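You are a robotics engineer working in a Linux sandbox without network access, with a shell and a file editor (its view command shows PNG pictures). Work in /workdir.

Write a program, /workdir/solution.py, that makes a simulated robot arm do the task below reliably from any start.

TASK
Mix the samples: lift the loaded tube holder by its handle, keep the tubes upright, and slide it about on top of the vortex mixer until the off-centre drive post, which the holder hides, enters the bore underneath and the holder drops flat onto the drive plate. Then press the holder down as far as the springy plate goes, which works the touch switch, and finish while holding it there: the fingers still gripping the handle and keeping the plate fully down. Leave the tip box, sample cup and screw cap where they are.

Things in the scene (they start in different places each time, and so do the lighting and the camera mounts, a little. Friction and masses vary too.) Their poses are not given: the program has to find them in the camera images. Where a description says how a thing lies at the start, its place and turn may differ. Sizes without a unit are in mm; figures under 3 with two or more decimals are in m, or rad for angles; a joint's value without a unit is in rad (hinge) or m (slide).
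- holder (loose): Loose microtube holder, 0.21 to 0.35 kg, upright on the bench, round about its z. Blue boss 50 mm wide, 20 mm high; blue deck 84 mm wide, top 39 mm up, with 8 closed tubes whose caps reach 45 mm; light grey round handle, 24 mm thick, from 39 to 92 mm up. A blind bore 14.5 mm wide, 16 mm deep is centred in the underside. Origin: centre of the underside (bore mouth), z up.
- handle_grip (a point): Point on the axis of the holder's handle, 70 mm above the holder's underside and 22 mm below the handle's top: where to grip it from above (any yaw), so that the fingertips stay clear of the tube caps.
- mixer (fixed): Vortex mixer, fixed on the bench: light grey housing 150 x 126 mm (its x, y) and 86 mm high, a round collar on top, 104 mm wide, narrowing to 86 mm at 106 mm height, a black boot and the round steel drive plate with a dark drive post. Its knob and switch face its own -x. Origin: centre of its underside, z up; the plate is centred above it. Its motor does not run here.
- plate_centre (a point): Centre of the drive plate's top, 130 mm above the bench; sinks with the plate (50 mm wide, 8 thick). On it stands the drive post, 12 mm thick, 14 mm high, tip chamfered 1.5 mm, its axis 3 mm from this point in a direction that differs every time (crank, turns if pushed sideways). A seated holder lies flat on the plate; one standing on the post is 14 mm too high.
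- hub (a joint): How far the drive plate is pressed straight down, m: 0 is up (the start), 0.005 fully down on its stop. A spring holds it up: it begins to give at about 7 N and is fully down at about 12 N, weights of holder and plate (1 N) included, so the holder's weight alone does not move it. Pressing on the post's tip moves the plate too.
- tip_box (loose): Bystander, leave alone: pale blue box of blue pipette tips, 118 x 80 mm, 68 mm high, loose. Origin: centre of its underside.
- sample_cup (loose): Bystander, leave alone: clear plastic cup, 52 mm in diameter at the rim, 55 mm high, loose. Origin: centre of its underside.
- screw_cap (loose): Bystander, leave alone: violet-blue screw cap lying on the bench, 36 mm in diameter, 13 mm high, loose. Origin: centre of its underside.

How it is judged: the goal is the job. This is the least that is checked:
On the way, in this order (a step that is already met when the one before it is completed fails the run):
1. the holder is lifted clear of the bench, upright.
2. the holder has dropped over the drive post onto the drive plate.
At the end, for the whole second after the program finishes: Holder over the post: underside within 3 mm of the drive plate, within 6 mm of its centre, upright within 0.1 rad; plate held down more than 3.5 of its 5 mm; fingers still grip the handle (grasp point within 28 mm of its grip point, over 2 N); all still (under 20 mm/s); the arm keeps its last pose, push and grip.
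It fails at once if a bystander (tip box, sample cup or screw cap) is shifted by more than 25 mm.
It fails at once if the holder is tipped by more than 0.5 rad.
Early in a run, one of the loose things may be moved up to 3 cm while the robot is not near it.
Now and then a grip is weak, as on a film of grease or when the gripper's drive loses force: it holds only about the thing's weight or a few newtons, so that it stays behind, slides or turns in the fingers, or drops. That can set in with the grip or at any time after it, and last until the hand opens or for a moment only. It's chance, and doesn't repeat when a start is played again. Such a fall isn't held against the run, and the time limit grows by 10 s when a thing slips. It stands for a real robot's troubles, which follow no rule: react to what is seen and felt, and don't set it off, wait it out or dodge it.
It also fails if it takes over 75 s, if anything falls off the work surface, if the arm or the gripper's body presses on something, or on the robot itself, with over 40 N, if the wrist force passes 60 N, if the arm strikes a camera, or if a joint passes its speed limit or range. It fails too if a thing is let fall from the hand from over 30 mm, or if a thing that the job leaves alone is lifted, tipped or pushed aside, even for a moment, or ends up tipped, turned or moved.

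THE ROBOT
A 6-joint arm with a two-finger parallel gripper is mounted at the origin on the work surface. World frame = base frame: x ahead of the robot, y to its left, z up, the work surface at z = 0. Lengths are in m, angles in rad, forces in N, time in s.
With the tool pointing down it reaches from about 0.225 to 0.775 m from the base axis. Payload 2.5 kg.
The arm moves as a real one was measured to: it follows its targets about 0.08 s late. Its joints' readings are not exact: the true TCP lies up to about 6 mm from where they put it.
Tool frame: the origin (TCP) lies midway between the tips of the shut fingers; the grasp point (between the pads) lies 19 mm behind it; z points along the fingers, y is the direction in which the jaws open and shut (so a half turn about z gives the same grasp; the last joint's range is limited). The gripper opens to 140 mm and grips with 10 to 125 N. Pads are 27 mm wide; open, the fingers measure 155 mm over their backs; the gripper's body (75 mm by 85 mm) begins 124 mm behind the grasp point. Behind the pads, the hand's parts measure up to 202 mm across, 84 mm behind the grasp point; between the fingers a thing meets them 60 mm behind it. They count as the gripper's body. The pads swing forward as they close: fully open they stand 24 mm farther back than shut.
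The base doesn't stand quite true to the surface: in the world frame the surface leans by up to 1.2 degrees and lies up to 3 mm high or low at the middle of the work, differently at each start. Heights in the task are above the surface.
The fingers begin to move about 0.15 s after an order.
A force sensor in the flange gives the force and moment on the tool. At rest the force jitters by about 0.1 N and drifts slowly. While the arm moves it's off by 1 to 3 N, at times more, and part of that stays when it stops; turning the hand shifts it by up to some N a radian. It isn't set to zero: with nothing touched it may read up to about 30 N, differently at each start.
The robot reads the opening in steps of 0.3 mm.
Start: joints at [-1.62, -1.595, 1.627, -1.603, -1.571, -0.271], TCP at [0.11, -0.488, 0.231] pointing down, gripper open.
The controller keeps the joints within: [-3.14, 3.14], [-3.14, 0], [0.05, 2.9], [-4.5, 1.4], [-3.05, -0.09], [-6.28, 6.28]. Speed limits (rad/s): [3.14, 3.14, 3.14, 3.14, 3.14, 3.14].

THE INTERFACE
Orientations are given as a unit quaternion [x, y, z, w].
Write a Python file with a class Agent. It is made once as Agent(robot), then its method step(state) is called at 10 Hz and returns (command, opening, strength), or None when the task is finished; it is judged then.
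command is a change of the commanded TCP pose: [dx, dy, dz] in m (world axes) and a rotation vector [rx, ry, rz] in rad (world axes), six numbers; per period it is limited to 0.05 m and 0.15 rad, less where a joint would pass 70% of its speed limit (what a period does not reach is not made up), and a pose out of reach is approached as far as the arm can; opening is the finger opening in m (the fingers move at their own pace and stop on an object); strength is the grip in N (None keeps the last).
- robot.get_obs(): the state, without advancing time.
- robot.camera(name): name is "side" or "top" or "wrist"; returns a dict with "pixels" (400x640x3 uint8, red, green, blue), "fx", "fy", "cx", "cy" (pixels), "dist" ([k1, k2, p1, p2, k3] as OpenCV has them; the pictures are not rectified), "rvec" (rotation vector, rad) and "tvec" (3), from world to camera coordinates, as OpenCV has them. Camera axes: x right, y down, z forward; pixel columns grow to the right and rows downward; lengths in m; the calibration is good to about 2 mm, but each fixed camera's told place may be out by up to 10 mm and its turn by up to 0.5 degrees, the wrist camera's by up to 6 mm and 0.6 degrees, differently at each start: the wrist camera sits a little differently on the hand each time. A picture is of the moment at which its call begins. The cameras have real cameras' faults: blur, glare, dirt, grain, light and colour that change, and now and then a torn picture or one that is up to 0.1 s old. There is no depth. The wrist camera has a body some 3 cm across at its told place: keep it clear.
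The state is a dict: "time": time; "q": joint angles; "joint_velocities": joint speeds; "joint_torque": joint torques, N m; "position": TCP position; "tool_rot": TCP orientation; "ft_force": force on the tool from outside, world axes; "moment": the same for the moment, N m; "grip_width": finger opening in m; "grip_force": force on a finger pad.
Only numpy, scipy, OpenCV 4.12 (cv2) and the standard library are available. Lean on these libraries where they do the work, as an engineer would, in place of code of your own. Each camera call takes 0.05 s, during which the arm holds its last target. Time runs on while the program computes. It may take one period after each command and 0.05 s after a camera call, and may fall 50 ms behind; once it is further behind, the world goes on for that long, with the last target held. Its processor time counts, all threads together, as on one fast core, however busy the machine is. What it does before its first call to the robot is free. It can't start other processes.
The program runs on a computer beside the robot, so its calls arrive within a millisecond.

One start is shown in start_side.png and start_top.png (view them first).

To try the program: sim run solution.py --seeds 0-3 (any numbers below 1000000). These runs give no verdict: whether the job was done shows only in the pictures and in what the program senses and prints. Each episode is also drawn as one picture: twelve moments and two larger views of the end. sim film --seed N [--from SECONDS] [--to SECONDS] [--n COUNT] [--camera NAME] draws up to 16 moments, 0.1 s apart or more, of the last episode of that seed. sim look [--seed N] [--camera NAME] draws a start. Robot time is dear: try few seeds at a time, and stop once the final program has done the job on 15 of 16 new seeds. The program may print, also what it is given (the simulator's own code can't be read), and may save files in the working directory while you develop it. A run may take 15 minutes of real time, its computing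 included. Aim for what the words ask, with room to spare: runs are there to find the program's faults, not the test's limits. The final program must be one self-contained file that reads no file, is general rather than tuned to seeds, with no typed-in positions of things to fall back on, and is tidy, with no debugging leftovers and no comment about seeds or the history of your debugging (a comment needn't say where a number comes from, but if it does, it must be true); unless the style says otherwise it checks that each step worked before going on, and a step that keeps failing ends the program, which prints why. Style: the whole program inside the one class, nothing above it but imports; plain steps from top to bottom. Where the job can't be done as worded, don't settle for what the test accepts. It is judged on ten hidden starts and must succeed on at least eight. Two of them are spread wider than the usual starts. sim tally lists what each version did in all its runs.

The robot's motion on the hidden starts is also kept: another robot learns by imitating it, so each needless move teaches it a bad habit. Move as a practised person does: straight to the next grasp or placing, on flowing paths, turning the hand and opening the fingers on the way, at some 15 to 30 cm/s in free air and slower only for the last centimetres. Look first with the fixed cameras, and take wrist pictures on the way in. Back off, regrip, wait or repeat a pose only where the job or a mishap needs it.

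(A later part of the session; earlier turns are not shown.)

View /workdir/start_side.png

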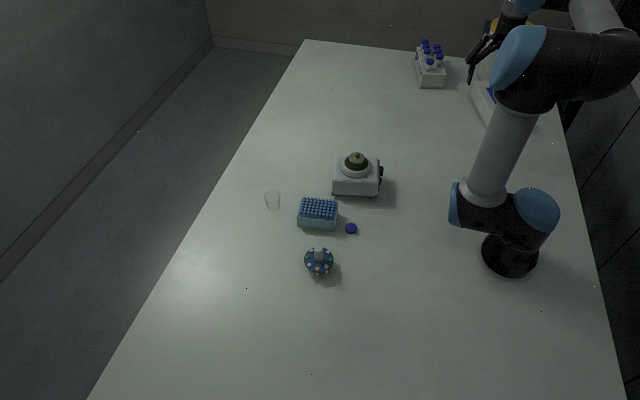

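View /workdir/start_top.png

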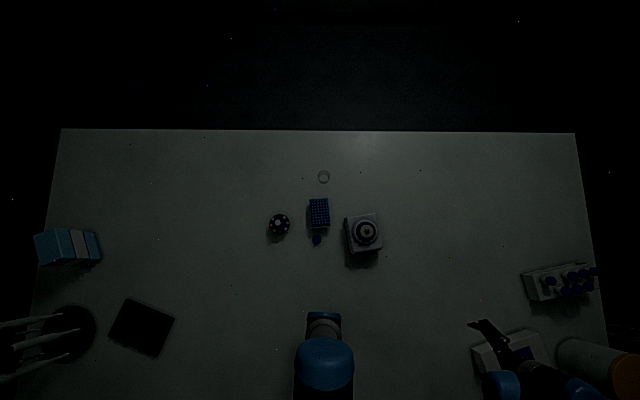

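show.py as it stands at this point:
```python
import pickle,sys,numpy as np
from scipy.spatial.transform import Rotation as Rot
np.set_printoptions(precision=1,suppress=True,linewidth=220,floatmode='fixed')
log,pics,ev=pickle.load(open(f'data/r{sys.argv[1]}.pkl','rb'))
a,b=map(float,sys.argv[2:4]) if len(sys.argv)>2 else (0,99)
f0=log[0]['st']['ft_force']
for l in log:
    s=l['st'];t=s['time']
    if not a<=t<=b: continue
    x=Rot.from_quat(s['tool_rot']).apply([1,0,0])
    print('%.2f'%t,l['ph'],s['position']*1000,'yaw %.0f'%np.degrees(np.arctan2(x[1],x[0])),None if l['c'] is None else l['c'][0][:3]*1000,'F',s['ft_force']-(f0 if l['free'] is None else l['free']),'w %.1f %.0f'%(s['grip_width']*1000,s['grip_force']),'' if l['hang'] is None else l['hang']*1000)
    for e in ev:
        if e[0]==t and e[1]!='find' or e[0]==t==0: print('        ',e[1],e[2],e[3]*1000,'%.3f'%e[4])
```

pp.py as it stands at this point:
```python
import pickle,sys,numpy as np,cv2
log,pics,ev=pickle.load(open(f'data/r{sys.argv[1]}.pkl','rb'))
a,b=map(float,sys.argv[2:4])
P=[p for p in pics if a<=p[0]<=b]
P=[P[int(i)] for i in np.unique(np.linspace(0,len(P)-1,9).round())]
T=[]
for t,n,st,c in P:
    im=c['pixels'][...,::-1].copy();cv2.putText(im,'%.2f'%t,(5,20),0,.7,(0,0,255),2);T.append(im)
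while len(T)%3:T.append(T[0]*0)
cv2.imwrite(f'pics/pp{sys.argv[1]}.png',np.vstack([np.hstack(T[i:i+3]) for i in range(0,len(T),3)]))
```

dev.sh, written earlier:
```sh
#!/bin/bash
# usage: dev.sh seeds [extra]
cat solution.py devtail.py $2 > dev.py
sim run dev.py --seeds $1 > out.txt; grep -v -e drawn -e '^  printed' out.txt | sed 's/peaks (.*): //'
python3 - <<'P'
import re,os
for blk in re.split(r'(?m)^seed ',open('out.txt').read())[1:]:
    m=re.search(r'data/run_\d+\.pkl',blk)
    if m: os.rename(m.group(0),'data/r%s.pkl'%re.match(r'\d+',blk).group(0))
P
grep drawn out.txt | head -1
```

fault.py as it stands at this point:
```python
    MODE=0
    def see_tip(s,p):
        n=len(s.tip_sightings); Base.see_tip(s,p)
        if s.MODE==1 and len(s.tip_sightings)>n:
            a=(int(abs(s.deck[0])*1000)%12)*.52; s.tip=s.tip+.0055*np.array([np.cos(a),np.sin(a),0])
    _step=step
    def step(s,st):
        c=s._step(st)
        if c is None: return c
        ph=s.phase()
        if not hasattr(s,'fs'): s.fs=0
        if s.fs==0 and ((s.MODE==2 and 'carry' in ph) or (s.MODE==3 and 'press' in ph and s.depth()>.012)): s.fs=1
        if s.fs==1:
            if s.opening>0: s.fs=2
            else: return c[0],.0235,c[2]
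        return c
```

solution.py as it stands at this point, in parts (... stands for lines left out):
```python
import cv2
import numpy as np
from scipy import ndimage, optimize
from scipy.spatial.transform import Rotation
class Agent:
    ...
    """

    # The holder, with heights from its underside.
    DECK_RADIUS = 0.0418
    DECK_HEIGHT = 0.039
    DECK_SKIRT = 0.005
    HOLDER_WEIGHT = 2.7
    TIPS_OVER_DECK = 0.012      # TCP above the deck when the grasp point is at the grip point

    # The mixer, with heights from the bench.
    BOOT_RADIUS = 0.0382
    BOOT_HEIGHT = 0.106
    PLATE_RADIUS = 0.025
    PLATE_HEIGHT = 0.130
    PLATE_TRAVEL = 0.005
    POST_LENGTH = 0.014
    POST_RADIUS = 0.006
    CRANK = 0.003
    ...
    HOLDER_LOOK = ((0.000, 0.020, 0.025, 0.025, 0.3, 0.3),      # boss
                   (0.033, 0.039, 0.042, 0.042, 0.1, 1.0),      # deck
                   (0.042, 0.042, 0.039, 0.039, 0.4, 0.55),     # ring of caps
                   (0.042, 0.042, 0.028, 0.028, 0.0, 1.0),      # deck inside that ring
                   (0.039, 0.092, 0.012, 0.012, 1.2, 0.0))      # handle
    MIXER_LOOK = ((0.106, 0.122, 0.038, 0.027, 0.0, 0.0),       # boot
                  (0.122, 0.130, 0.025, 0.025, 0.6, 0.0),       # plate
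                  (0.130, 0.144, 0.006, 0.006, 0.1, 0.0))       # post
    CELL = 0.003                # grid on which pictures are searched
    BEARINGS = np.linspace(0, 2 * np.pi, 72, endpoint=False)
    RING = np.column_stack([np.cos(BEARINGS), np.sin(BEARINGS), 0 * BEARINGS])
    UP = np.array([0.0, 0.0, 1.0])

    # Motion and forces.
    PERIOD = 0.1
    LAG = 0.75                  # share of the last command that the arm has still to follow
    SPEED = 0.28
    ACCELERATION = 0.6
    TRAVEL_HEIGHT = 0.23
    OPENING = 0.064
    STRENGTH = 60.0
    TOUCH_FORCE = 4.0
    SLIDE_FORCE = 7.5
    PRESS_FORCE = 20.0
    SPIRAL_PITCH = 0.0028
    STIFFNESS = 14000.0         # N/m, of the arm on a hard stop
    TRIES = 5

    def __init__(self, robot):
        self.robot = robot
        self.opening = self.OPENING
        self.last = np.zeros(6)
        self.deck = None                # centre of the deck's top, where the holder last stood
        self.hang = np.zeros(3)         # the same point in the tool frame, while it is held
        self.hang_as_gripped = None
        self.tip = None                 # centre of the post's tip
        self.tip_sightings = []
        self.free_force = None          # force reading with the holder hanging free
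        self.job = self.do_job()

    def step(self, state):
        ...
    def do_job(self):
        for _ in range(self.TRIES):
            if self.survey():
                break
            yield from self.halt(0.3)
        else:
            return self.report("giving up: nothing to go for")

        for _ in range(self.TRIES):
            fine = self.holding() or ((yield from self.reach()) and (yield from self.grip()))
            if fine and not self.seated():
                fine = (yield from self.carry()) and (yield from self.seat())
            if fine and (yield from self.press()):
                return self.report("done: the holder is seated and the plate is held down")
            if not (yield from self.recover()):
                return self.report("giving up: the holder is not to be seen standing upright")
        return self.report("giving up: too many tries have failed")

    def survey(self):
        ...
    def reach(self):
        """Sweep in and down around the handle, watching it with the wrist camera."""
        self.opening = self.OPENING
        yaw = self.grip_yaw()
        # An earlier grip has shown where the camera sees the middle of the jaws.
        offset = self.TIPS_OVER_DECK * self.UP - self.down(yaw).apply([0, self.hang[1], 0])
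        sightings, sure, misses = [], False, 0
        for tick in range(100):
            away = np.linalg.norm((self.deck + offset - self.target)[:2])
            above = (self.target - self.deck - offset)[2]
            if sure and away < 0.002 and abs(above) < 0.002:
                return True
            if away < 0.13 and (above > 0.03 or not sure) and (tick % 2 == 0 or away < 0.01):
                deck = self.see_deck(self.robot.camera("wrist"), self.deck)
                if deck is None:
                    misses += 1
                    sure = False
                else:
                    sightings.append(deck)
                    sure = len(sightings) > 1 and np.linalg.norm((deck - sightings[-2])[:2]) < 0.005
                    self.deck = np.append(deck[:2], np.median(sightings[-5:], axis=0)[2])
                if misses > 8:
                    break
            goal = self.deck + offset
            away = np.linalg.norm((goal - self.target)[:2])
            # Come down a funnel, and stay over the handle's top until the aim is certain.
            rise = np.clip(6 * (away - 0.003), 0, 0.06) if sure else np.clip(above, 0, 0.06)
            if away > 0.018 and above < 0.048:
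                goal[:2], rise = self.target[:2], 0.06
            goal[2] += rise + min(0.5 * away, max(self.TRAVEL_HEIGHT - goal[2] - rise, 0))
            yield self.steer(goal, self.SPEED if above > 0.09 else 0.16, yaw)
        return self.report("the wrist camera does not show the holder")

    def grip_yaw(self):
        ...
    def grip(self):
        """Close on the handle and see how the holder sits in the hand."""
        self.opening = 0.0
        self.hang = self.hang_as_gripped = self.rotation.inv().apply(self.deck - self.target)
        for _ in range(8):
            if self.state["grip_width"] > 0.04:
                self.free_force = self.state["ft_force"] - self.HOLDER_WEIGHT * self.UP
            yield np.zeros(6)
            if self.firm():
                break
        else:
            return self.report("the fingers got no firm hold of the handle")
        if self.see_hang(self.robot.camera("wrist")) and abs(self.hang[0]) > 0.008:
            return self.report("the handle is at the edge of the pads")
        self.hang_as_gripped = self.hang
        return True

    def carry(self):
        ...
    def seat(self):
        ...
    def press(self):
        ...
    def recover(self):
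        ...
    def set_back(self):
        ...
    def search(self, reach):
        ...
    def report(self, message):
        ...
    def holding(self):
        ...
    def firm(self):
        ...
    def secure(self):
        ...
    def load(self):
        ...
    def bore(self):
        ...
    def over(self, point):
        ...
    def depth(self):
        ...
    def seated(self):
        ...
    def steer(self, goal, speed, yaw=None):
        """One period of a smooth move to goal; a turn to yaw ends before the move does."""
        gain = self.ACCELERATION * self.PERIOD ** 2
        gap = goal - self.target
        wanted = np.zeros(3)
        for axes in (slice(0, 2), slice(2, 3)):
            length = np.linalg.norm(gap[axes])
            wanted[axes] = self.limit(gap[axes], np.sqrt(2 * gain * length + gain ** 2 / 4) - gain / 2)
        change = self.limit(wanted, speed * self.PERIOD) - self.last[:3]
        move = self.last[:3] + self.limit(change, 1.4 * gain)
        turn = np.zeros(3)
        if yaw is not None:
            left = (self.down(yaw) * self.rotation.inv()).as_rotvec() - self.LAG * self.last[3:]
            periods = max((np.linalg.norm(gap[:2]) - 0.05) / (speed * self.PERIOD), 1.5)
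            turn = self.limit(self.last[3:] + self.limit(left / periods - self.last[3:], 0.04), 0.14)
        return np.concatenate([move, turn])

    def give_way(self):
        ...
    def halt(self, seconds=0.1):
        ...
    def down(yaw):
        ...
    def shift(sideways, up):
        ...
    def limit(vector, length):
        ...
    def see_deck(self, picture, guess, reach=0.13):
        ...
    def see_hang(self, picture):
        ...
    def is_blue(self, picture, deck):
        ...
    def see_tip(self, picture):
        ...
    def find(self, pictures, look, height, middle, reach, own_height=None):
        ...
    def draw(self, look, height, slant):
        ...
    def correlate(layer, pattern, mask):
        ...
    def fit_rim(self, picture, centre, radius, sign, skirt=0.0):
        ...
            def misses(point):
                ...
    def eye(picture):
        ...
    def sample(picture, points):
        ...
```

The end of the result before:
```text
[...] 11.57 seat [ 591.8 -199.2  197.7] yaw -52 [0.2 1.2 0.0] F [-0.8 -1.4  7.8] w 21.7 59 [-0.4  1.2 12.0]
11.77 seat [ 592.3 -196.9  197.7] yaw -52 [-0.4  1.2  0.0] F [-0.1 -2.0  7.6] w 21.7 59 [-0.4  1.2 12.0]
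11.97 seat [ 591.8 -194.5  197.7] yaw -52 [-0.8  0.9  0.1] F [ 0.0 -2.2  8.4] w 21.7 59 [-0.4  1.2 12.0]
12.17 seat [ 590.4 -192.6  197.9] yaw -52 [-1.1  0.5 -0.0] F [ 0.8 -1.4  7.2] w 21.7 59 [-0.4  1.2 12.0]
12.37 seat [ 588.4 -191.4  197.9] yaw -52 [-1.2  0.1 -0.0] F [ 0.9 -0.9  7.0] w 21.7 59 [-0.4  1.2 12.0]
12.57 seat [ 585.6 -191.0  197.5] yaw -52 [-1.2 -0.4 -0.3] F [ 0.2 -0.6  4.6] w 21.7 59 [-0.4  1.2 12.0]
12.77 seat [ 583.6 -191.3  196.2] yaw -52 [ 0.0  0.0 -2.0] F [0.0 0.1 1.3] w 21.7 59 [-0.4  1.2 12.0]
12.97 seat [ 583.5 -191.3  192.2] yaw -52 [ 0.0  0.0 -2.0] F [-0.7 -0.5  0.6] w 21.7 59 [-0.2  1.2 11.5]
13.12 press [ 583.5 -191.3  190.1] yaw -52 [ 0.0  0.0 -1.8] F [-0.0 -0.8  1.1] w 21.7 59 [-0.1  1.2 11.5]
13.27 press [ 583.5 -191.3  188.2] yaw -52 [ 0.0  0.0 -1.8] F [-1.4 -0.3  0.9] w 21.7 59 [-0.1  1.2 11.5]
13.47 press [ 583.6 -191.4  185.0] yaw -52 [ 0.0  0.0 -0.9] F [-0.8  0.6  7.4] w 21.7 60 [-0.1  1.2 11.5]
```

```bash
cd /workdir; python3 - <<'E'
s=open('solution.py').read()
s=s.replace('''watching it with the wrist camera."""
        self.opening = self.OPENING
''','''watching it with the wrist camera."""
''')
s=s.replace('''            goal = self.deck + offset
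            away = np.linalg.norm((goal - self.target)[:2])
''','''            goal = self.deck + offset
            away = np.linalg.norm((goal - self.target)[:2])
            if above > 0.01 or (above > -0.002 and away > 0.004):
                self.opening = self.OPENING
''')
s=s.replace('''        self.opening = self.OPENING
        yield from self.halt(0.4)
''','''        self.opening = max(self.opening, self.RELEASE)
        yield from self.halt(0.4)
''')
s=s.replace('''    OPENING = 0.064
''','''    OPENING = 0.064
    RELEASE = 0.034             # lets go of the handle with the fingers still inside the ring of caps
''')
s=s.replace("TIPS_OVER_DECK = 0.012      # TCP above the deck when the grasp point is at the grip point","TIPS_OVER_DECK = 0.013      # height of the TCP over the deck for the grip")
s=s.replace('''            if self.state["grip_width"] > 0.04:
''','''            if self.state["grip_width"] > 0.03:
''')
open('solution.py','w').write(s)
s=open('fault.py').read()
s=s.replace("        if s.fs==1:","""        if s.fs==0 and s.MODE>=4 and 'carry' in ph and np.linalg.norm((s.bore()-(s.deck if s.MODE==4 else s.tip))[:2])*(1 if s.MODE==4 else -1)>(.005 if s.MODE==4 else -.2 if s.MODE==5 else -.004): s.fs=3
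        if 3<=s.fs<6:
            s.fs+=1; return c[0],.03,c[2]
        if s.fs==1:""")
open('fault.py','w').write(s)
E
m=4; sed "s/MODE=0/MODE=$m/" fault.py > f.py; ./dev.sh 0,3 f.py;m=5; sed "s/MODE=0/MODE=$m/" fault.py > f.py; ./dev.sh 11 f.py; m=6; sed "s/MODE=0/MODE=$m/" fault.py > f.py; ./dev.sh 4,5 f.py
```

```text
seed 0: ran (9.21 s, 0.31 s of it while the program computed)
  {'wrist_N': 5.62, 'joint_speed': 0.29}
      6.0 s  the holder has slipped out of the fingers
      6.6 s  standing back to look for the holder
      7.5 s  the fixed cameras do not show the holder
      7.5 s  giving up: the holder is not to be seen standing upright
    data/run_1799214253049862783.pkl hang [-0.2  1.3 13.1]
    depth -72.6 load [0.9 0.3 2.3] off [-63.7 564.1]
seed 3: ran (12.55 s, 0.15 s of it while the program computed)
  {'wrist_N': 20.79, 'joint_speed': 0.28}
      4.5 s  the holder has slipped out of the fingers
     11.2 s  done: the holder is seated and the plate is held down
    data/run_1799214252998725936.pkl hang [ 0.   0.6 14.3]
    depth 20.0 load [-3.4 -1.5 18.2] off [ 0.  -0.3]
2 run
seed 0 drawn, picture: /workdir/pics/film_46_0.png
seed 11: ran (15.5 s, 0.15 s of it while the program computed)
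  {'wrist_N': 19.98, 'joint_speed': 0.35}
      7.2 s  the holder has slipped out of the fingers
     14.2 s  done: the holder is seated and the plate is held down
    data/run_1799214270469906142.pkl hang [ 0.4  2.8 13.7]
    depth 21.5 load [-3.7  2.2 20.9] off [ 0.5 -0.3]
1 run
seed 11 drawn, picture: /workdir/pics/film_47_11.png
seed 4: ran (10.77 s, 0.17 s of it while the program computed)
  {'wrist_N': 17.82, 'joint_speed': 0.26}
      9.4 s  done: the holder is seated and the plate is held down
    data/run_1799214291000500317.pkl hang [ 0.   0.6 12.2]
    depth 19.6 load [-4.3  2.4 19.9] off [ 0.2 -0.1]
seed 5: ran (10.25 s, 0.15 s of it while the program computed)
  {'wrist_N': 17.78, 'joint_speed': 0.3}
      8.9 s  done: the holder is seated and the plate is held down
    data/run_1799214290939787093.pkl hang [ 0.1  1.9 13.5]
    depth 19.5 load [-4.8 -3.1 20.8] off [0.4 0.2]
2 run
seed 4 drawn, picture: /workdir/pics/film_49_4.png
```

View /workdir/pics/film_46_0.png

View /workdir/pics/film_47_11.png

```bash
cd /workdir; python3 show.py 0 5.3 8; python3 pp.py 0 5.5 8; python3 show.py 11 6.8 11.5 | grep -v rim;  python3 show.py 4 7 9.5
```

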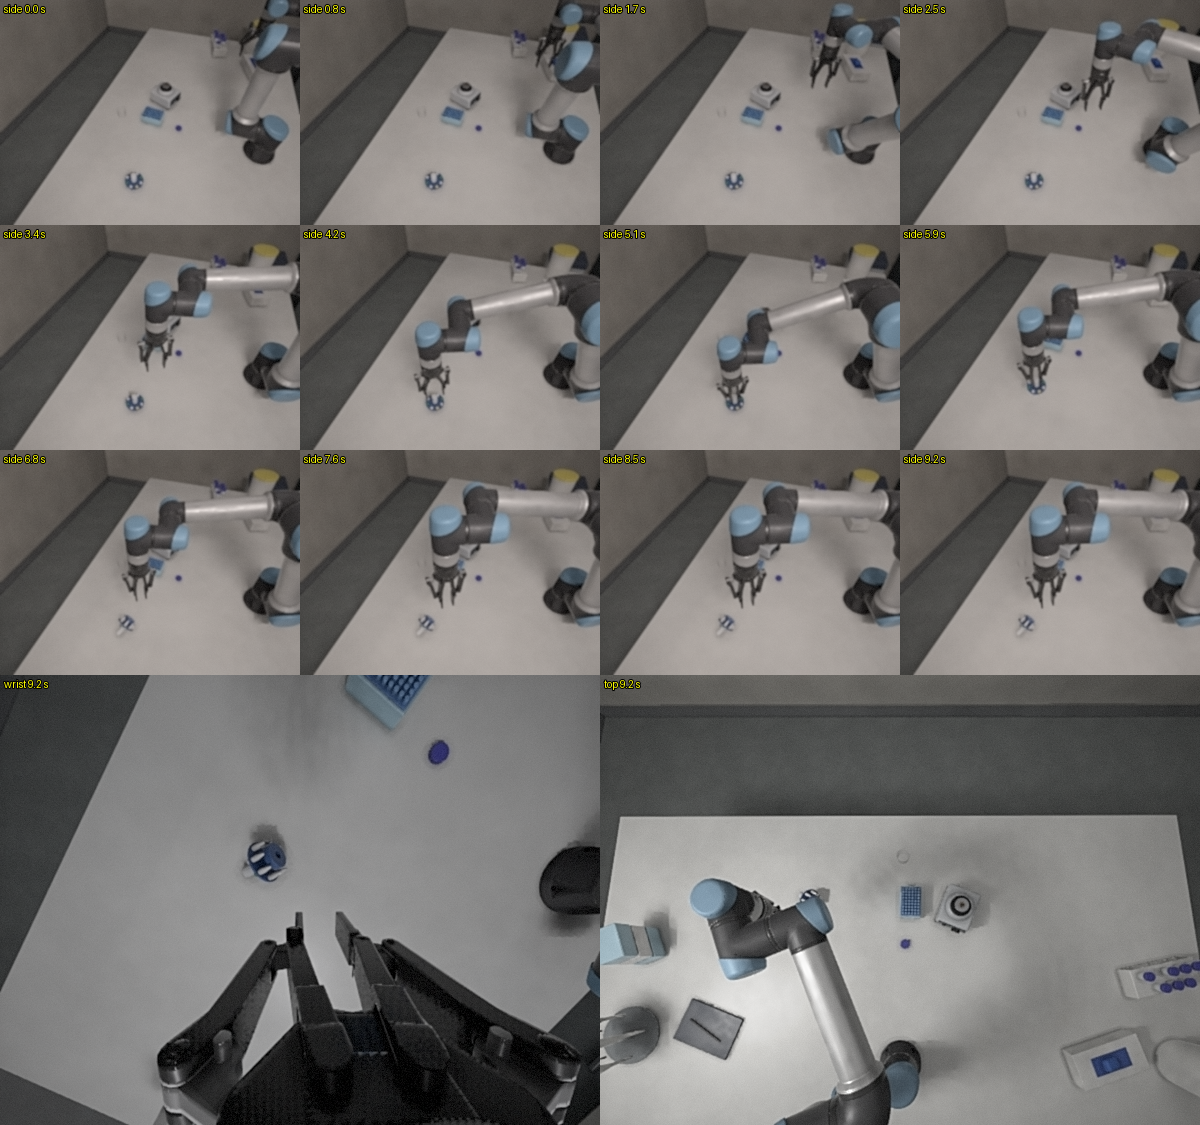

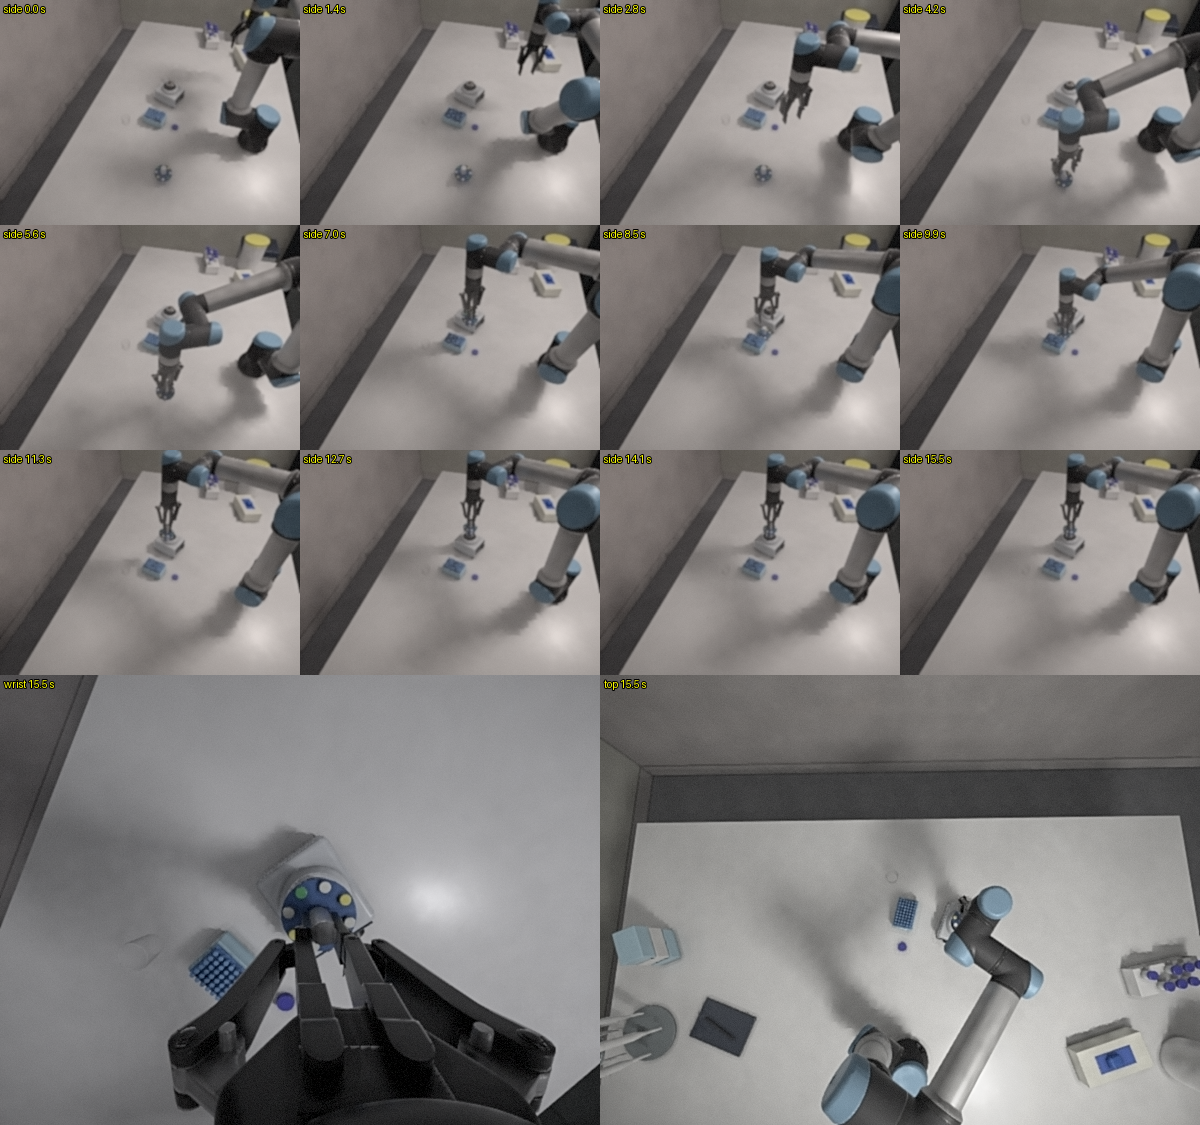

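```text
5.39 carry [549.4 348.3  69.8] yaw -55 [ 0.0  0.0 25.2] F [-0.2  0.4 -2.8] w 21.7 58 [-0.1  1.3 12.8]
         rim 0.0418 [548.3 347.6  57.0] 0.750
5.54 carry [549.3 348.3  89.5] yaw -55 [ 0.1 -7.4 21.1] F [-0.5 -0.0 -3.1] w 21.7 58 [-0.1  1.3 12.8]
5.64 carry [549.8 346.2 112.3] yaw -55 [  0.2 -14.6  16.9] F [-1.1  0.7 -0.1] w 21.7 58 [-0.1  1.3 12.8]
5.74 carry [550.1 337.2 132.7] yaw -55 [  0.3 -21.7  12.4] F [0.5 0.6 1.3] w 21.7 58 [-0.2  1.3 13.1]
         rim 0.0418 [548.9 336.7 119.5] 0.722
5.89 carry [550.2 320.0 149.3] yaw -55 [  0.4 -26.6   8.7] F [-0.1  0.5 -0.9] w 21.7 59 [-0.2  1.3 13.1]
5.99 recover/halt [550.7 298.0 159.9] yaw -55 [  0.2 -13.3   4.3] F [1.6 1.8 3.6] w 29.2 0 [-0.2  1.3 13.1]
6.09 recover/halt [551.3 275.8 167.8] yaw -55 [0.0 0.0 0.0] F [ 0.7 -0.4  2.4] w 30.0 0 [-0.2  1.3 13.1]
6.19 recover/halt [551.4 265.7 171.2] yaw -55 [0.0 0.0 0.0] F [ 0.2 -1.9  3.1] w 30.0 0 [-0.2  1.3 13.1]
6.29 recover/halt [551.3 264.8 171.4] yaw -55 [0.0 0.0 0.0] F [ 0.1 -0.4  2.3] w 20.0 0 [-0.2  1.3 13.1]
6.39 recover/halt [551.2 264.9 171.3] yaw -55 [0.0 0.0 0.0] F [ 0.4 -0.1  2.4] w 17.5 0 [-0.2  1.3 13.1]
6.49 recover/halt [551.1 264.9 171.2] yaw -55 [0.0 0.0 0.0] F [0.4 0.1 2.4] w 33.9 0 [-0.2  1.3 13.1]
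6.59 recover [551.1 264.9 171.2] yaw -55 [-3.4  4.9  5.9] F [0.3 0.2 2.4] w 33.9 0 [-0.2  1.3 13.1]
         rim 0.0418 [554.4 353.2  40.6] 0.278
         rim 0.0418 [554.4 353.2  40.6] 0.278
         rim 0.0418 [571.7 330.4 108.6] 0.250
         rim 0.0418 [423.1 370.4 181.6] 0.250
6.74 recover [549.9 266.4 172.8] yaw -55 [-6.8  9.8 11.8] F [-0.2 -0.6  2.1] w 33.9 0 [-0.2  1.3 13.1]
6.84 recover [545.7 272.4 180.2] yaw -55 [-10.2  14.7  17.8] F [ 0.8 -1.2  1.9] w 33.9 0 [-0.2  1.3 13.1]
6.94 recover [538.2 283.4 193.4] yaw -55 [-11.4  16.3  19.7] F [ 0.2 -0.8  2.4] w 33.9 0 [-0.2  1.3 13.1]
7.04 recover [528.0 298.4 211.6] yaw -55 [-11.5  16.3  19.7] F [ 0.0 -1.1  3.5] w 33.9 0 [-0.2  1.3 13.1]
7.14 recover [516.7 314.6 231.3] yaw -55 [-8.4 11.8 14.2] F [-0.3  0.6  4.2] w 33.9 0 [-0.2  1.3 13.1]
7.24 recover [506.2 329.6 249.5] yaw -55 [-5.0  7.0  8.3] F [0.5 0.7 1.6] w 33.9 0 [-0.2  1.3 13.1]
7.34 recover/halt [498.6 340.2 262.3] yaw -55 [0.0 0.0 0.0] F [ 0.9 -0.5  3.3] w 33.9 0 [-0.2  1.3 13.1]
7.44 recover/halt [494.9 345.3 268.4] yaw -55 [0.0 0.0 0.0] F [-0.5  0.3  2.7] w 33.9 0 [-0.2  1.3 13.1]
7.54  [494.4 345.6 268.8] yaw -55 None F [0.9 0.3 2.3] w 33.9 0 [-0.2  1.3 13.1]
         rim 0.0418 [620.4 332.9  64.5] 0.278
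         rim 0.0418 [620.4 332.9  64.5] 0.278
         rim 0.0418 [564.9 302.8 129.2] 0.125
         rim 0.0418 [560.4 295.6 220.3] 0.139
         rim 0.0418 [619.4 331.9  39.1] 0.306
         rim 0.0418 [619.4 331.9  39.1] 0.306
         rim 0.0418 [565.1 301.7 133.8] 0.139
         rim 0.0418 [508.6 259.7 470.4] 0.139
6.80 carry [458.3  29.8 216.6] yaw -47 [  4.5 -27.6   1.4] F [-0.4  0.3 -2.4] w 22.0 58 [ 0.1  2.9 12.1]
6.90 carry [462.8   2.3 219.0] yaw -47 [  4.5 -27.6   0.6] F [ 0.5 -1.0  0.7] w 22.0 58 [ 0.1  2.9 12.1]
7.00 carry [467.3 -25.3 220.3] yaw -47 [  3.5 -21.7   0.2] F [-0.7  0.5  0.1] w 22.0 58 [ 0.1  2.9 12.1]
7.10 carry [471.4 -51.1 220.8] yaw -47 [  4.4 -21.5  -1.8] F [-1.9 -1.4 -0.1] w 22.0 58 [ 0.3  3.0 11.8]
7.25 recover/halt [475.6 -74.5 220.6] yaw -47 [  2.2 -10.7  -0.9] F [0.1 2.0 3.2] w 30.0 0 [ 0.3  3.0 11.8]
7.35 recover/halt [478.9 -91.3 219.1] yaw -47 [0.0 0.0 0.0] F [-0.7 -0.9  0.4] w 30.0 0 [ 0.3  3.0 11.8]
7.45 recover/halt [480.5 -99.5 218.4] yaw -47 [0.0 0.0 0.0] F [-1.1 -0.9  2.2] w 30.0 0 [ 0.3  3.0 11.8]
7.55 recover/halt [ 480.6 -100.2  218.3] yaw -47 [0.0 0.0 0.0] F [-1.0 -0.5  2.5] w 20.0 0 [ 0.3  3.0 11.8]
7.65 recover/halt [ 480.7 -100.2  218.4] yaw -47 [0.0 0.0 0.0] F [-0.6 -0.6  2.5] w 17.5 0 [ 0.3  3.0 11.8]
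7.75 recover/halt [ 480.7 -100.1  218.4] yaw -47 [0.0 0.0 0.0] F [-0.6 -0.6  2.6] w 33.9 0 [ 0.3  3.0 11.8]
7.85 reach [ 480.7 -100.2  218.4] yaw -47 [ 2.4  3.4 -7.3] F [-0.6 -0.5  2.1] w 33.9 0 [ 0.3  3.0 11.8]
8.05 reach [481.6 -99.2 216.2] yaw -48 [  4.6   6.7 -14.7] F [-1.8 -1.1  3.4] w 33.9 0 [ 0.3  3.0 11.8]
8.15 reach [484.7 -95.0 207.2] yaw -50 [  6.3   9.4 -22.5] F [0.5 0.0 3.0] w 43.9 0 [ 0.3  3.0 11.8]
8.30 reach [490.2 -87.4 189.8] yaw -54 [  4.8   7.6 -26.5] F [-1.4 -1.6  4.6] w 63.9 0 [ 0.3  3.0 11.8]
8.40 reach [495.7 -79.1 167.4] yaw -55 [  1.6   3.2 -27.8] F [-0.6 -0.5  3.2] w 63.9 0 [ 0.3  3.0 11.8]
8.55 reach [500.0 -72.3 139.2] yaw -55 [  0.5   1.0 -19.7] F [-0.5 -1.8  5.0] w 63.9 0 [ 0.3  3.0 11.8]
8.70 reach [500.9 -69.6 113.8] yaw -55 [  0.1  -0.8 -16.0] F [-0.9 -0.7  4.7] w 63.9 0 [ 0.3  3.0 11.8]
8.85 reach [501.3 -69.1  95.2] yaw -55 [ -0.2   0.0 -16.0] F [-0.8 -0.8  5.3] w 63.9 0 [ 0.3  3.0 11.8]
9.00 reach [501.4 -69.6  79.2] yaw -55 [ -0.1  -0.1 -13.6] F [ 0.0 -0.7  4.2] w 63.9 0 [ 0.3  3.0 11.8]
9.10 reach [501.0 -69.5  64.8] yaw -55 [ 0.1 -0.1 -8.2] F [-1.4 -2.0  1.7] w 63.9 0 [ 0.3  3.0 11.8]
9.20 grip [500.7 -69.5  52.6] yaw -55 [0.0 0.0 0.0] F [0.0 0.0 2.7] w 63.9 0 [ 0.3  2.8 14.6]
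9.30 grip [500.7 -69.4  46.6] yaw -55 [0.0 0.0 0.0] F [0.0 0.0 2.7] w 63.9 0 [ 0.3  2.8 14.6]
9.40 grip [500.9 -69.5  46.1] yaw -55 [0.0 0.0 0.0] F [0.0 0.0 2.7] w 54.2 0 [ 0.3  2.8 14.6]
9.50 grip [500.9 -69.5  46.1] yaw -55 [0.0 0.0 0.0] F [-0.1 -0.4  2.5] w 29.2 0 [ 0.3  2.8 14.6]
9.60 carry [501.2 -69.6  46.5] yaw -55 [0.0 0.0 8.4] F [-0.4  0.1  6.2] w 22.0 58 [-0.1  2.8 14.4]
9.80 carry [500.5 -69.4  48.5] yaw -55 [ 0.0  0.0 16.8] F [-0.8 -1.1 -1.8] w 22.0 58 [-0.1  2.8 14.4]
9.95 carry [500.4 -69.3  59.3] yaw -55 [ 0.0  0.0 22.0] F [-1.6 -0.8 -2.0] w 22.0 58 [ 0.0  2.9 14.1]
10.10 carry [500.5 -69.4  77.6] yaw -55 [ 0.0  0.0 22.0] F [ 1.2  1.3 -2.8] w 22.0 58 [ 0.1  2.9 14.0]
10.25 carry [500.6 -69.4  99.6] yaw -55 [ 0.0  0.0 22.0] F [ 0.1 -0.6 -3.5] w 22.0 58 [ 0.2  2.9 13.9]
10.40 carry [500.6 -69.4 121.6] yaw -55 [ 0.0  0.0 22.0] F [ 0.2 -1.0 -3.1] w 22.0 59 [ 0.3  2.9 13.9]
10.55 carry [500.6 -69.4 143.6] yaw -55 [ 0.0  0.0 22.0] F [ 0.4 -0.5 -4.0] w 22.0 59 [ 0.2  2.8 13.7]
10.70 carry [500.6 -69.4 165.6] yaw -55 [ 0.0  0.0 19.0] F [-0.2 -0.4 -2.7] w 22.0 59 [ 0.2  2.9 13.7]
10.85 carry [500.7 -69.4 186.7] yaw -55 [-0.1 -7.3 14.9] F [-0.8 -1.7 -3.4] w 22.0 59 [ 0.3  2.9 13.8]
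11.00 carry [500.8 -71.7 204.6] yaw -55 [ -0.3 -13.9   9.7] F [-0.2  1.2 -2.3] w 22.0 59 [ 0.2  2.9 13.9]
11.15 carry [500.7 -81.0 218.0] yaw -55 [ -0.6 -18.4   2.6] F [-0.5  1.9 -2.3] w 22.0 59 [ 0.3  2.9 13.8]
11.30 carry [500.4 -96.3 225.6] yaw -55 [ -0.7 -21.4  -5.1] F [ 0.6  2.1 -1.1] w 22.0 59 [ 0.3  2.8 13.6]
11.45 carry [ 499.9 -115.7  225.8] yaw -55 [ -0.6 -21.4  -5.3] F [-0.6  1.4 -0.1] w 22.0 59 [ 0.4  2.8 13.7]
7.07 carry [ 599.7 -176.6  212.2] yaw -48 [  1.4 -10.1  -3.8] F [-0.5 -1.6  0.2] w 22.0 59 [ 0.1  0.5 13.0]
7.17 carry [ 601.4 -190.8  207.2] yaw -48 [ 0.6 -3.4 -2.4] F [ 0.4 -0.8 -0.5] w 22.0 59 [ 0.1  0.5 13.0]
7.27 seat [ 602.6 -199.2  203.7] yaw -48 [ 0.0  0.0 -2.2] F [0.0 0.0 0.0] w 22.0 59 [ 0.1  0.5 13.0]
7.37 seat [ 603.1 -202.0  201.3] yaw -48 [-0.0  0.1 -2.2] F [ 0.2  0.2 -0.2] w 22.0 59 [ 0.1  0.5 13.0]
7.47 seat [ 603.2 -202.1  199.2] yaw -48 [-0.0  0.1 -2.2] F [-0.1  0.0 -0.4] w 22.0 59 [ 0.1  0.5 13.0]
7.57 seat [ 603.2 -201.9  197.0] yaw -48 [-0.0  0.0 -2.2] F [-0.5 -0.1  0.4] w 22.0 59 [ 0.1  0.5 13.0]
7.67 seat [ 603.2 -201.8  194.8] yaw -48 [ 0.0  0.0 -2.0] F [-0.2  0.1 -0.5] w 22.0 59 [ 0.1  0.5 13.0]
7.77 seat [ 603.1 -201.8  192.7] yaw -48 [ 0.0  0.0 -2.0] F [ 0.5 -0.2  0.1] w 22.0 59 [ 0.1  0.5 13.0]
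7.87 seat [ 603.1 -201.8  190.7] yaw -48 [ 0.0  0.0 -2.0] F [1.0 0.4 0.4] w 22.0 58 [ 0.1  0.5 13.0]
7.97 seat [ 603.1 -201.8  188.7] yaw -48 [ 0.0  0.0 -2.0] F [0.0 0.6 0.1] w 22.0 59 [ 0.1  0.5 13.0]
8.07 seat [ 603.1 -201.8  186.6] yaw -48 [ 0.0  0.0 -2.0] F [-0.1 -0.2 -0.3] w 22.0 59 [ 0.1  0.5 13.0]
8.17 press [ 603.1 -201.8  184.7] yaw -48 [ 0.0  0.0 -1.8] F [ 0.1 -0.5 -0.2] w 22.0 59 [ 0.3  0.5 12.6]
         rim 0.0418 [ 602.9 -202.3  172.0] 0.681
8.32 press [ 603.1 -201.8  182.6] yaw -48 [ 0.0  0.0 -1.8] F [-0.0  0.9  0.4] w 22.0 59 [ 0.3  0.5 12.6]
8.42 press [ 603.1 -201.8  180.9] yaw -48 [ 0.0  0.0 -1.8] F [-0.6  0.2 -0.0] w 22.0 58 [ 0.3  0.5 12.6]
8.52 press [ 603.2 -201.9  179.5] yaw -48 [ 0.0  0.0 -0.9] F [-2.2  1.3  6.8] w 22.0 59 [ 0.3  0.5 12.6]
8.62 press [ 603.2 -201.9  178.2] yaw -48 [ 0.0  0.0 -0.9] F [-1.6  0.5  7.9] w 22.0 59 [ 0.3  0.5 12.6]
8.72 press [ 603.3 -201.9  177.4] yaw -48 [ 0.0  0.0 -0.8] F [-2.3  1.1  8.6] w 22.0 59 [ 0.3  0.5 12.6]
8.82 press [ 603.2 -201.9  176.6] yaw -48 [ 0.0  0.0 -0.8] F [-2.5  0.6  9.3] w 22.0 59 [ 0.3  0.5 12.6]
8.92 press [ 603.3 -201.9  175.8] yaw -48 [ 0.0  0.0 -0.7] F [-2.6  1.1 10.4] w 22.0 59 [ 0.3  0.5 12.6]
9.02 press [ 603.3 -201.9  175.1] yaw -48 [ 0.0  0.0 -0.7] F [-2.7  1.2 10.7] w 22.0 59 [ 0.3  0.5 12.6]
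9.12 press [ 603.4 -201.9  174.7] yaw -48 [-0.1  0.0 -0.2] F [-4.0  1.8 17.3] w 22.0 60 [ 0.3  0.5 12.6]
9.22 press [ 603.4 -202.0  174.7] yaw -48 [-0.1  0.1  0.0] F [-4.8  2.9 20.5] w 22.0 60 [ 0.3  0.5 12.6]
9.32 press [ 603.4 -201.9  174.6] yaw -48 [-0.1  0.1  0.0] F [-4.8  2.6 20.3] w 22.0 60 [ 0.3  0.5 12.6]
9.42  [ 603.4 -201.9  174.7] yaw -48 None F [-4.3  2.4 19.9] w 22.0 60 [ 0.0  0.6 12.2]
         rim 0.0418 [ 603.0 -202.3  162.4] 0.653
```

```bash
cd /workdir; python3 - <<'E'
s=open('solution.py').read()
s=s.replace('''        sightings, sure, misses = [], False, 0
''','''        turn_time = (self.down(yaw) * self.rotation.inv()).magnitude() / self.TURN_RATE
        speed = np.clip(np.linalg.norm(self.deck - self.position) / (turn_time + 0.1), 0.16, self.SPEED)
        sightings, sure, misses = [], False, 0
''')
s=s.replace("yield self.steer(goal, self.SPEED if above > 0.09 else 0.16, yaw)","yield self.steer(goal, speed if above > 0.09 else 0.16, yaw)")
s=s.replace('''        turn = np.zeros(3)
''','''        ahead = (self.target + move)[:2]
        move[:2] += ahead * max(self.BASE_CLEARANCE / np.linalg.norm(ahead) - 1, 0)
        turn = np.zeros(3)
''')
s=s.replace("""            turn = self.limit(self.last[3:] + self.limit(left / periods - self.last[3:], 0.04), 0.14)
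""","""            turn = self.last[3:] + self.limit(left / periods - self.last[3:], 0.04)
            turn = self.limit(turn, self.TURN_RATE * self.PERIOD)
""")
s=s.replace('''    TRAVEL_HEIGHT = 0.23
''','''    TURN_RATE = 1.4
    TRAVEL_HEIGHT = 0.23
    BASE_CLEARANCE = 0.26       # least distance of the TCP from the base axis
''')
s=s.replace('''                return self.report("done: the holder is seated and the plate is held down")
''','''                return self.report(f"done: holder {1000 * self.depth():.0f} mm below the post's raised tip, "
                                   f"plate held down with {self.load()[2]:.0f} N")
''')
open('solution.py','w').write(s)
s=open('fault.py').read()
s=s.replace("        if 3<=s.fs<6:","        if s.fs==0 and s.MODE==6 and 'seat' in ph and s.depth()>-.005: s.fs=3\n        if 3<=s.fs<6:")
s=s.replace("s.depth()>.012)): s.fs=1","s.depth()>.012)): s.fs=1").replace("else: return c[0],.0235,c[2]","else: return c[0],(.0235 if s.MODE==2 else .0245),c[2]")
open('fault.py','w').write(s)
E
m=6; sed "s/MODE=0/MODE=$m/" fault.py > f.py; ./dev.sh 4,5 f.py;m=3; sed "s/MODE=0/MODE=$m/" fault.py > f.py; ./dev.sh 26 f.py; python3 show.py 4 7.2 12 | grep -v rim; python3 show.py 26 8.8 12 | grep -v rim
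```

```text
seed 4: ran (11.51 s, 0.16 s of it while the program computed)
  {'wrist_N': 18.22, 'joint_speed': 0.26}
      7.7 s  the holder has slipped out of the fingers
     10.2 s  done: holder 19 mm below the post's raised tip, plate held down with 21 N
    data/run_1799214346217683941.pkl hang [-0.   0.6 13. ]
    depth 19.3 load [-2.7  2.2 20.5] off [-0.2  0.3]
seed 5: ran (13.09 s, 0.14 s of it while the program computed)
  {'wrist_N': 19.43, 'joint_speed': 0.3}
      7.2 s  the holder has slipped out of the fingers
      7.7 s  standing back to look for the holder
     11.7 s  done: holder 19 mm below the post's raised tip, plate held down with 21 N
    data/run_1799214346153381715.pkl hang [ 0.   2.1 14.4]
    depth 19.0 load [-3.4 -0.9 21.3] off [-0.6 -1.8]
2 run
seed 4 drawn, picture: /workdir/pics/film_51_4.png
seed 26: ran (12.86 s, 0.16 s of it while the program computed)
  {'wrist_N': 18.31, 'joint_speed': 0.29}
      9.2 s  the fingers are slipping on the handle
     11.5 s  done: holder 20 mm below the post's raised tip, plate held down with 20 N
    data/run_1799214364650837316.pkl hang [-0.3 -1.2 12.8]
    depth 19.8 load [-3.2  2.2 19.7] off [ 0.2 -0.1]
1 run
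seed 26 drawn, picture: /workdir/pics/film_52_26.png
7.26 seat [ 602.4 -199.4  203.2] yaw -48 [ 0.0  0.0 -2.2] F [0.0 0.0 0.0] w 22.0 59 [ 0.3  0.5 12.6]
7.36 seat [ 603.0 -202.2  200.7] yaw -48 [-0.0  0.1 -2.2] F [ 0.3  0.2 -0.1] w 22.0 59 [ 0.3  0.5 12.6]
7.46 seat [ 603.1 -202.3  198.6] yaw -48 [-0.0  0.1 -2.2] F [-0.1  0.3  0.0] w 22.0 59 [ 0.3  0.5 12.6]
7.56 seat [ 603.1 -202.1  196.4] yaw -48 [-0.0  0.0 -2.2] F [-0.2  0.3  0.4] w 22.0 59 [ 0.3  0.5 12.6]
7.66 recover/halt [ 603.1 -202.1  194.3] yaw -48 [0.0 0.0 0.0] F [0.2 0.4 3.0] w 29.2 0 [ 0.3  0.5 12.6]
7.76 recover/halt [ 603.1 -202.1  193.0] yaw -48 [0.0 0.0 0.0] F [0.8 0.0 2.2] w 30.0 0 [ 0.3  0.5 12.6]
7.86 recover/halt [ 603.1 -202.1  192.9] yaw -48 [0.0 0.0 0.0] F [0.7 0.3 2.5] w 30.0 0 [ 0.3  0.5 12.6]
7.96 recover/halt [ 603.1 -202.1  192.9] yaw -48 [0.0 0.0 0.0] F [0.5 0.4 2.5] w 33.9 0 [ 0.3  0.5 12.6]
8.06 recover/halt [ 603.1 -202.1  192.9] yaw -48 [0.0 0.0 0.0] F [0.8 0.4 2.4] w 33.9 0 [ 0.3  0.5 12.6]
8.16 reach [ 603.1 -202.1  192.9] yaw -48 [-0.2  0.4  0.2] F [0.8 0.5 2.4] w 33.9 0 [ 0.3  0.5 12.6]
8.36 reach [ 603.1 -202.0  192.9] yaw -48 [-0.0  0.1 -8.2] F [0.6 0.7 2.4] w 33.9 0 [ 0.3  0.5 12.6]
8.51 reach [ 603.1 -201.8  190.7] yaw -48 [-0.2  0.1 -4.2] F [-0.5  0.3  3.4] w 56.4 0 [ 0.3  0.5 12.6]
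8.61 grip [ 602.8 -201.6  184.0] yaw -48 [0.0 0.0 0.0] F [0.0 0.0 2.7] w 63.9 0 [ 0.3  0.4 13.6]
8.71 grip [ 602.6 -201.5  180.8] yaw -48 [0.0 0.0 0.0] F [0.0 0.0 2.7] w 63.9 0 [ 0.3  0.4 13.6]
8.81 grip [ 602.7 -201.5  180.6] yaw -48 [0.0 0.0 0.0] F [0.0 0.0 2.7] w 54.2 0 [ 0.3  0.4 13.6]
8.91 grip [ 602.7 -201.5  180.6] yaw -48 [0.0 0.0 0.0] F [0.2 0.2 3.0] w 29.2 0 [ 0.3  0.4 13.6]
9.01 press [ 602.8 -201.5  180.8] yaw -48 [ 0.0  0.0 -1.0] F [-0.4  0.6  4.6] w 22.0 58 [ 0.1  0.6 13.9]
9.16 press [ 602.8 -201.5  180.6] yaw -48 [ 0.0  0.0 -1.0] F [-0.5  1.3  6.6] w 22.0 58 [ 0.1  0.6 13.9]
9.26 press [ 602.8 -201.6  179.8] yaw -48 [ 0.0  0.0 -0.9] F [-0.6  1.1  7.4] w 22.0 58 [ 0.1  0.6 13.9]
9.36 press [ 602.8 -201.6  178.9] yaw -48 [ 0.0  0.0 -0.8] F [-0.9  1.0  8.2] w 22.0 59 [ 0.1  0.6 13.9]
9.46 press [ 602.8 -201.6  178.1] yaw -48 [ 0.0  0.0 -0.8] F [-1.2  0.9  9.4] w 22.0 59 [ 0.1  0.6 13.9]
9.56 press [ 602.8 -201.6  177.3] yaw -48 [ 0.0  0.0 -0.7] F [-1.3  1.0  9.8] w 22.0 59 [ 0.1  0.6 13.9]
9.66 press [ 602.8 -201.6  176.6] yaw -48 [ 0.0  0.0 -0.7] F [-0.6  1.2 10.4] w 22.0 59 [ 0.1  0.6 13.9]
9.76 press [ 602.8 -201.6  175.9] yaw -48 [ 0.0  0.0 -0.7] F [-1.1  1.0 10.3] w 22.0 59 [ 0.1  0.6 13.9]
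9.86 press [ 602.9 -201.7  175.6] yaw -48 [ 0.0  0.0 -0.2] F [-1.8  1.3 17.3] w 22.0 59 [ 0.1  0.6 13.9]
9.96 press [ 603.0 -201.8  175.6] yaw -48 [-0.0  0.0  0.0] F [-2.7  1.8 20.4] w 22.0 60 [ 0.1  0.6 13.9]
10.06 press [ 603.1 -201.8  175.6] yaw -48 [-0.0  0.0  0.0] F [-2.8  2.2 20.7] w 22.0 60 [ 0.1  0.6 13.9]
10.16  [ 603.1 -201.8  175.6] yaw -48 None F [-2.7  2.2 20.5] w 22.0 60 [-0.0  0.6 13.0]
8.86 press [ 538.9 -220.8  185.6] yaw -50 [ 0.0  0.0 -1.8] F [-0.5  0.4  1.5] w 21.7 59 [ 0.4 -1.1 11.8]
9.01 press [ 538.9 -220.8  183.6] yaw -50 [ 0.0  0.0 -1.8] F [-0.8  0.3  1.7] w 21.7 59 [ 0.4 -1.1 11.8]
9.11 press [ 538.8 -220.8  181.9] yaw -50 [ 0.0  0.0 -1.8] F [-0.8  0.1  1.8] w 21.7 59 [ 0.4 -1.1 11.8]
9.21 recover/halt [ 539.0 -220.9  180.5] yaw -50 [0.0 0.0 0.0] F [-0.9  0.7  4.6] w 24.5 0 [ 0.1 -1.2 10.9]
9.36 recover/halt [ 539.0 -220.9  179.0] yaw -50 [0.0 0.0 0.0] F [-0.8 -0.3  4.7] w 24.5 0 [ 0.2 -1.1  9.5]
9.51 recover/halt [ 539.0 -220.9  179.0] yaw -50 [0.0 0.0 0.0] F [-0.6 -0.3  5.0] w 24.5 0 [ 0.2 -1.1  9.5]
9.61 recover/halt [ 539.0 -220.9  179.0] yaw -50 [0.0 0.0 0.0] F [-0.6 -0.0  4.9] w 32.8 0 [ 0.2 -1.1  9.5]
9.71 recover/halt [ 539.0 -220.9  179.1] yaw -50 [0.0 0.0 0.0] F [-0.9 -0.1  4.9] w 33.9 0 [ 0.2 -1.1  9.5]
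9.81 reach [ 539.0 -220.9  179.0] yaw -50 [ 0.0 -0.1  3.2] F [-0.5 -0.3  5.1] w 33.9 0 [ 0.2 -1.1  9.5]
10.01 reach [ 538.9 -220.9  180.0] yaw -50 [ 0.1 -0.1  0.1] F [-0.3  0.6  4.0] w 33.9 0 [ 0.2 -1.1  9.5]
10.16 grip [ 539.1 -221.0  182.3] yaw -50 [0.0 0.0 0.0] F [0.0 0.0 2.7] w 33.9 0 [-0.2 -1.1 13.0]
10.26 grip [ 539.1 -221.1  182.3] yaw -50 [0.0 0.0 0.0] F [0.0 0.0 2.7] w 33.9 0 [-0.2 -1.1 13.0]
10.36 grip [ 539.1 -221.1  182.3] yaw -50 [0.0 0.0 0.0] F [ 0.7 -0.0  2.7] w 24.2 0 [-0.2 -1.1 13.0]
10.46 press [ 539.1 -221.2  182.5] yaw -50 [ 0.0  0.0 -1.0] F [-0.9  0.4  5.6] w 21.7 58 [-0.1 -1.3 12.9]
10.61 press [ 539.1 -221.2  182.3] yaw -50 [ 0.0  0.0 -1.0] F [-0.5  0.8  6.2] w 21.7 58 [-0.1 -1.3 12.9]
10.71 press [ 539.1 -221.2  181.3] yaw -50 [ 0.0  0.0 -0.9] F [-0.6  0.9  7.3] w 21.7 58 [-0.1 -1.3 12.9]
10.81 press [ 539.1 -221.2  180.5] yaw -50 [ 0.0  0.0 -0.9] F [-0.9  0.6  7.1] w 21.7 59 [-0.1 -1.3 12.9]
10.91 press [ 539.2 -221.2  179.6] yaw -50 [ 0.0  0.0 -0.8] F [-1.6  0.5  8.6] w 21.7 59 [-0.1 -1.3 12.9]
11.01 press [ 539.1 -221.2  178.8] yaw -50 [ 0.0  0.0 -0.7] F [-1.7  1.6  9.7] w 21.7 59 [-0.1 -1.3 12.9]
11.11 press [ 539.2 -221.3  178.0] yaw -50 [ 0.0  0.0 -0.7] F [-0.9  1.0 10.3] w 21.7 59 [-0.1 -1.3 12.9]
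11.21 press [ 539.2 -221.3  177.4] yaw -50 [ 0.0  0.0 -0.4] F [-1.5  1.5 14.9] w 21.7 59 [-0.1 -1.3 12.9]
11.31 press [ 539.3 -221.4  177.3] yaw -50 [-0.0  0.0  0.0] F [-3.2  2.5 19.3] w 21.7 60 [-0.1 -1.3 12.9]
11.41 press [ 539.3 -221.4  177.3] yaw -50 [-0.1  0.0  0.0] F [-3.6  2.5 20.1] w 21.7 60 [-0.1 -1.3 12.9]
11.51  [ 539.3 -221.4  177.3] yaw -50 None F [-3.2  2.2 19.7] w 21.7 60 [-0.3 -1.2 12.8]
```

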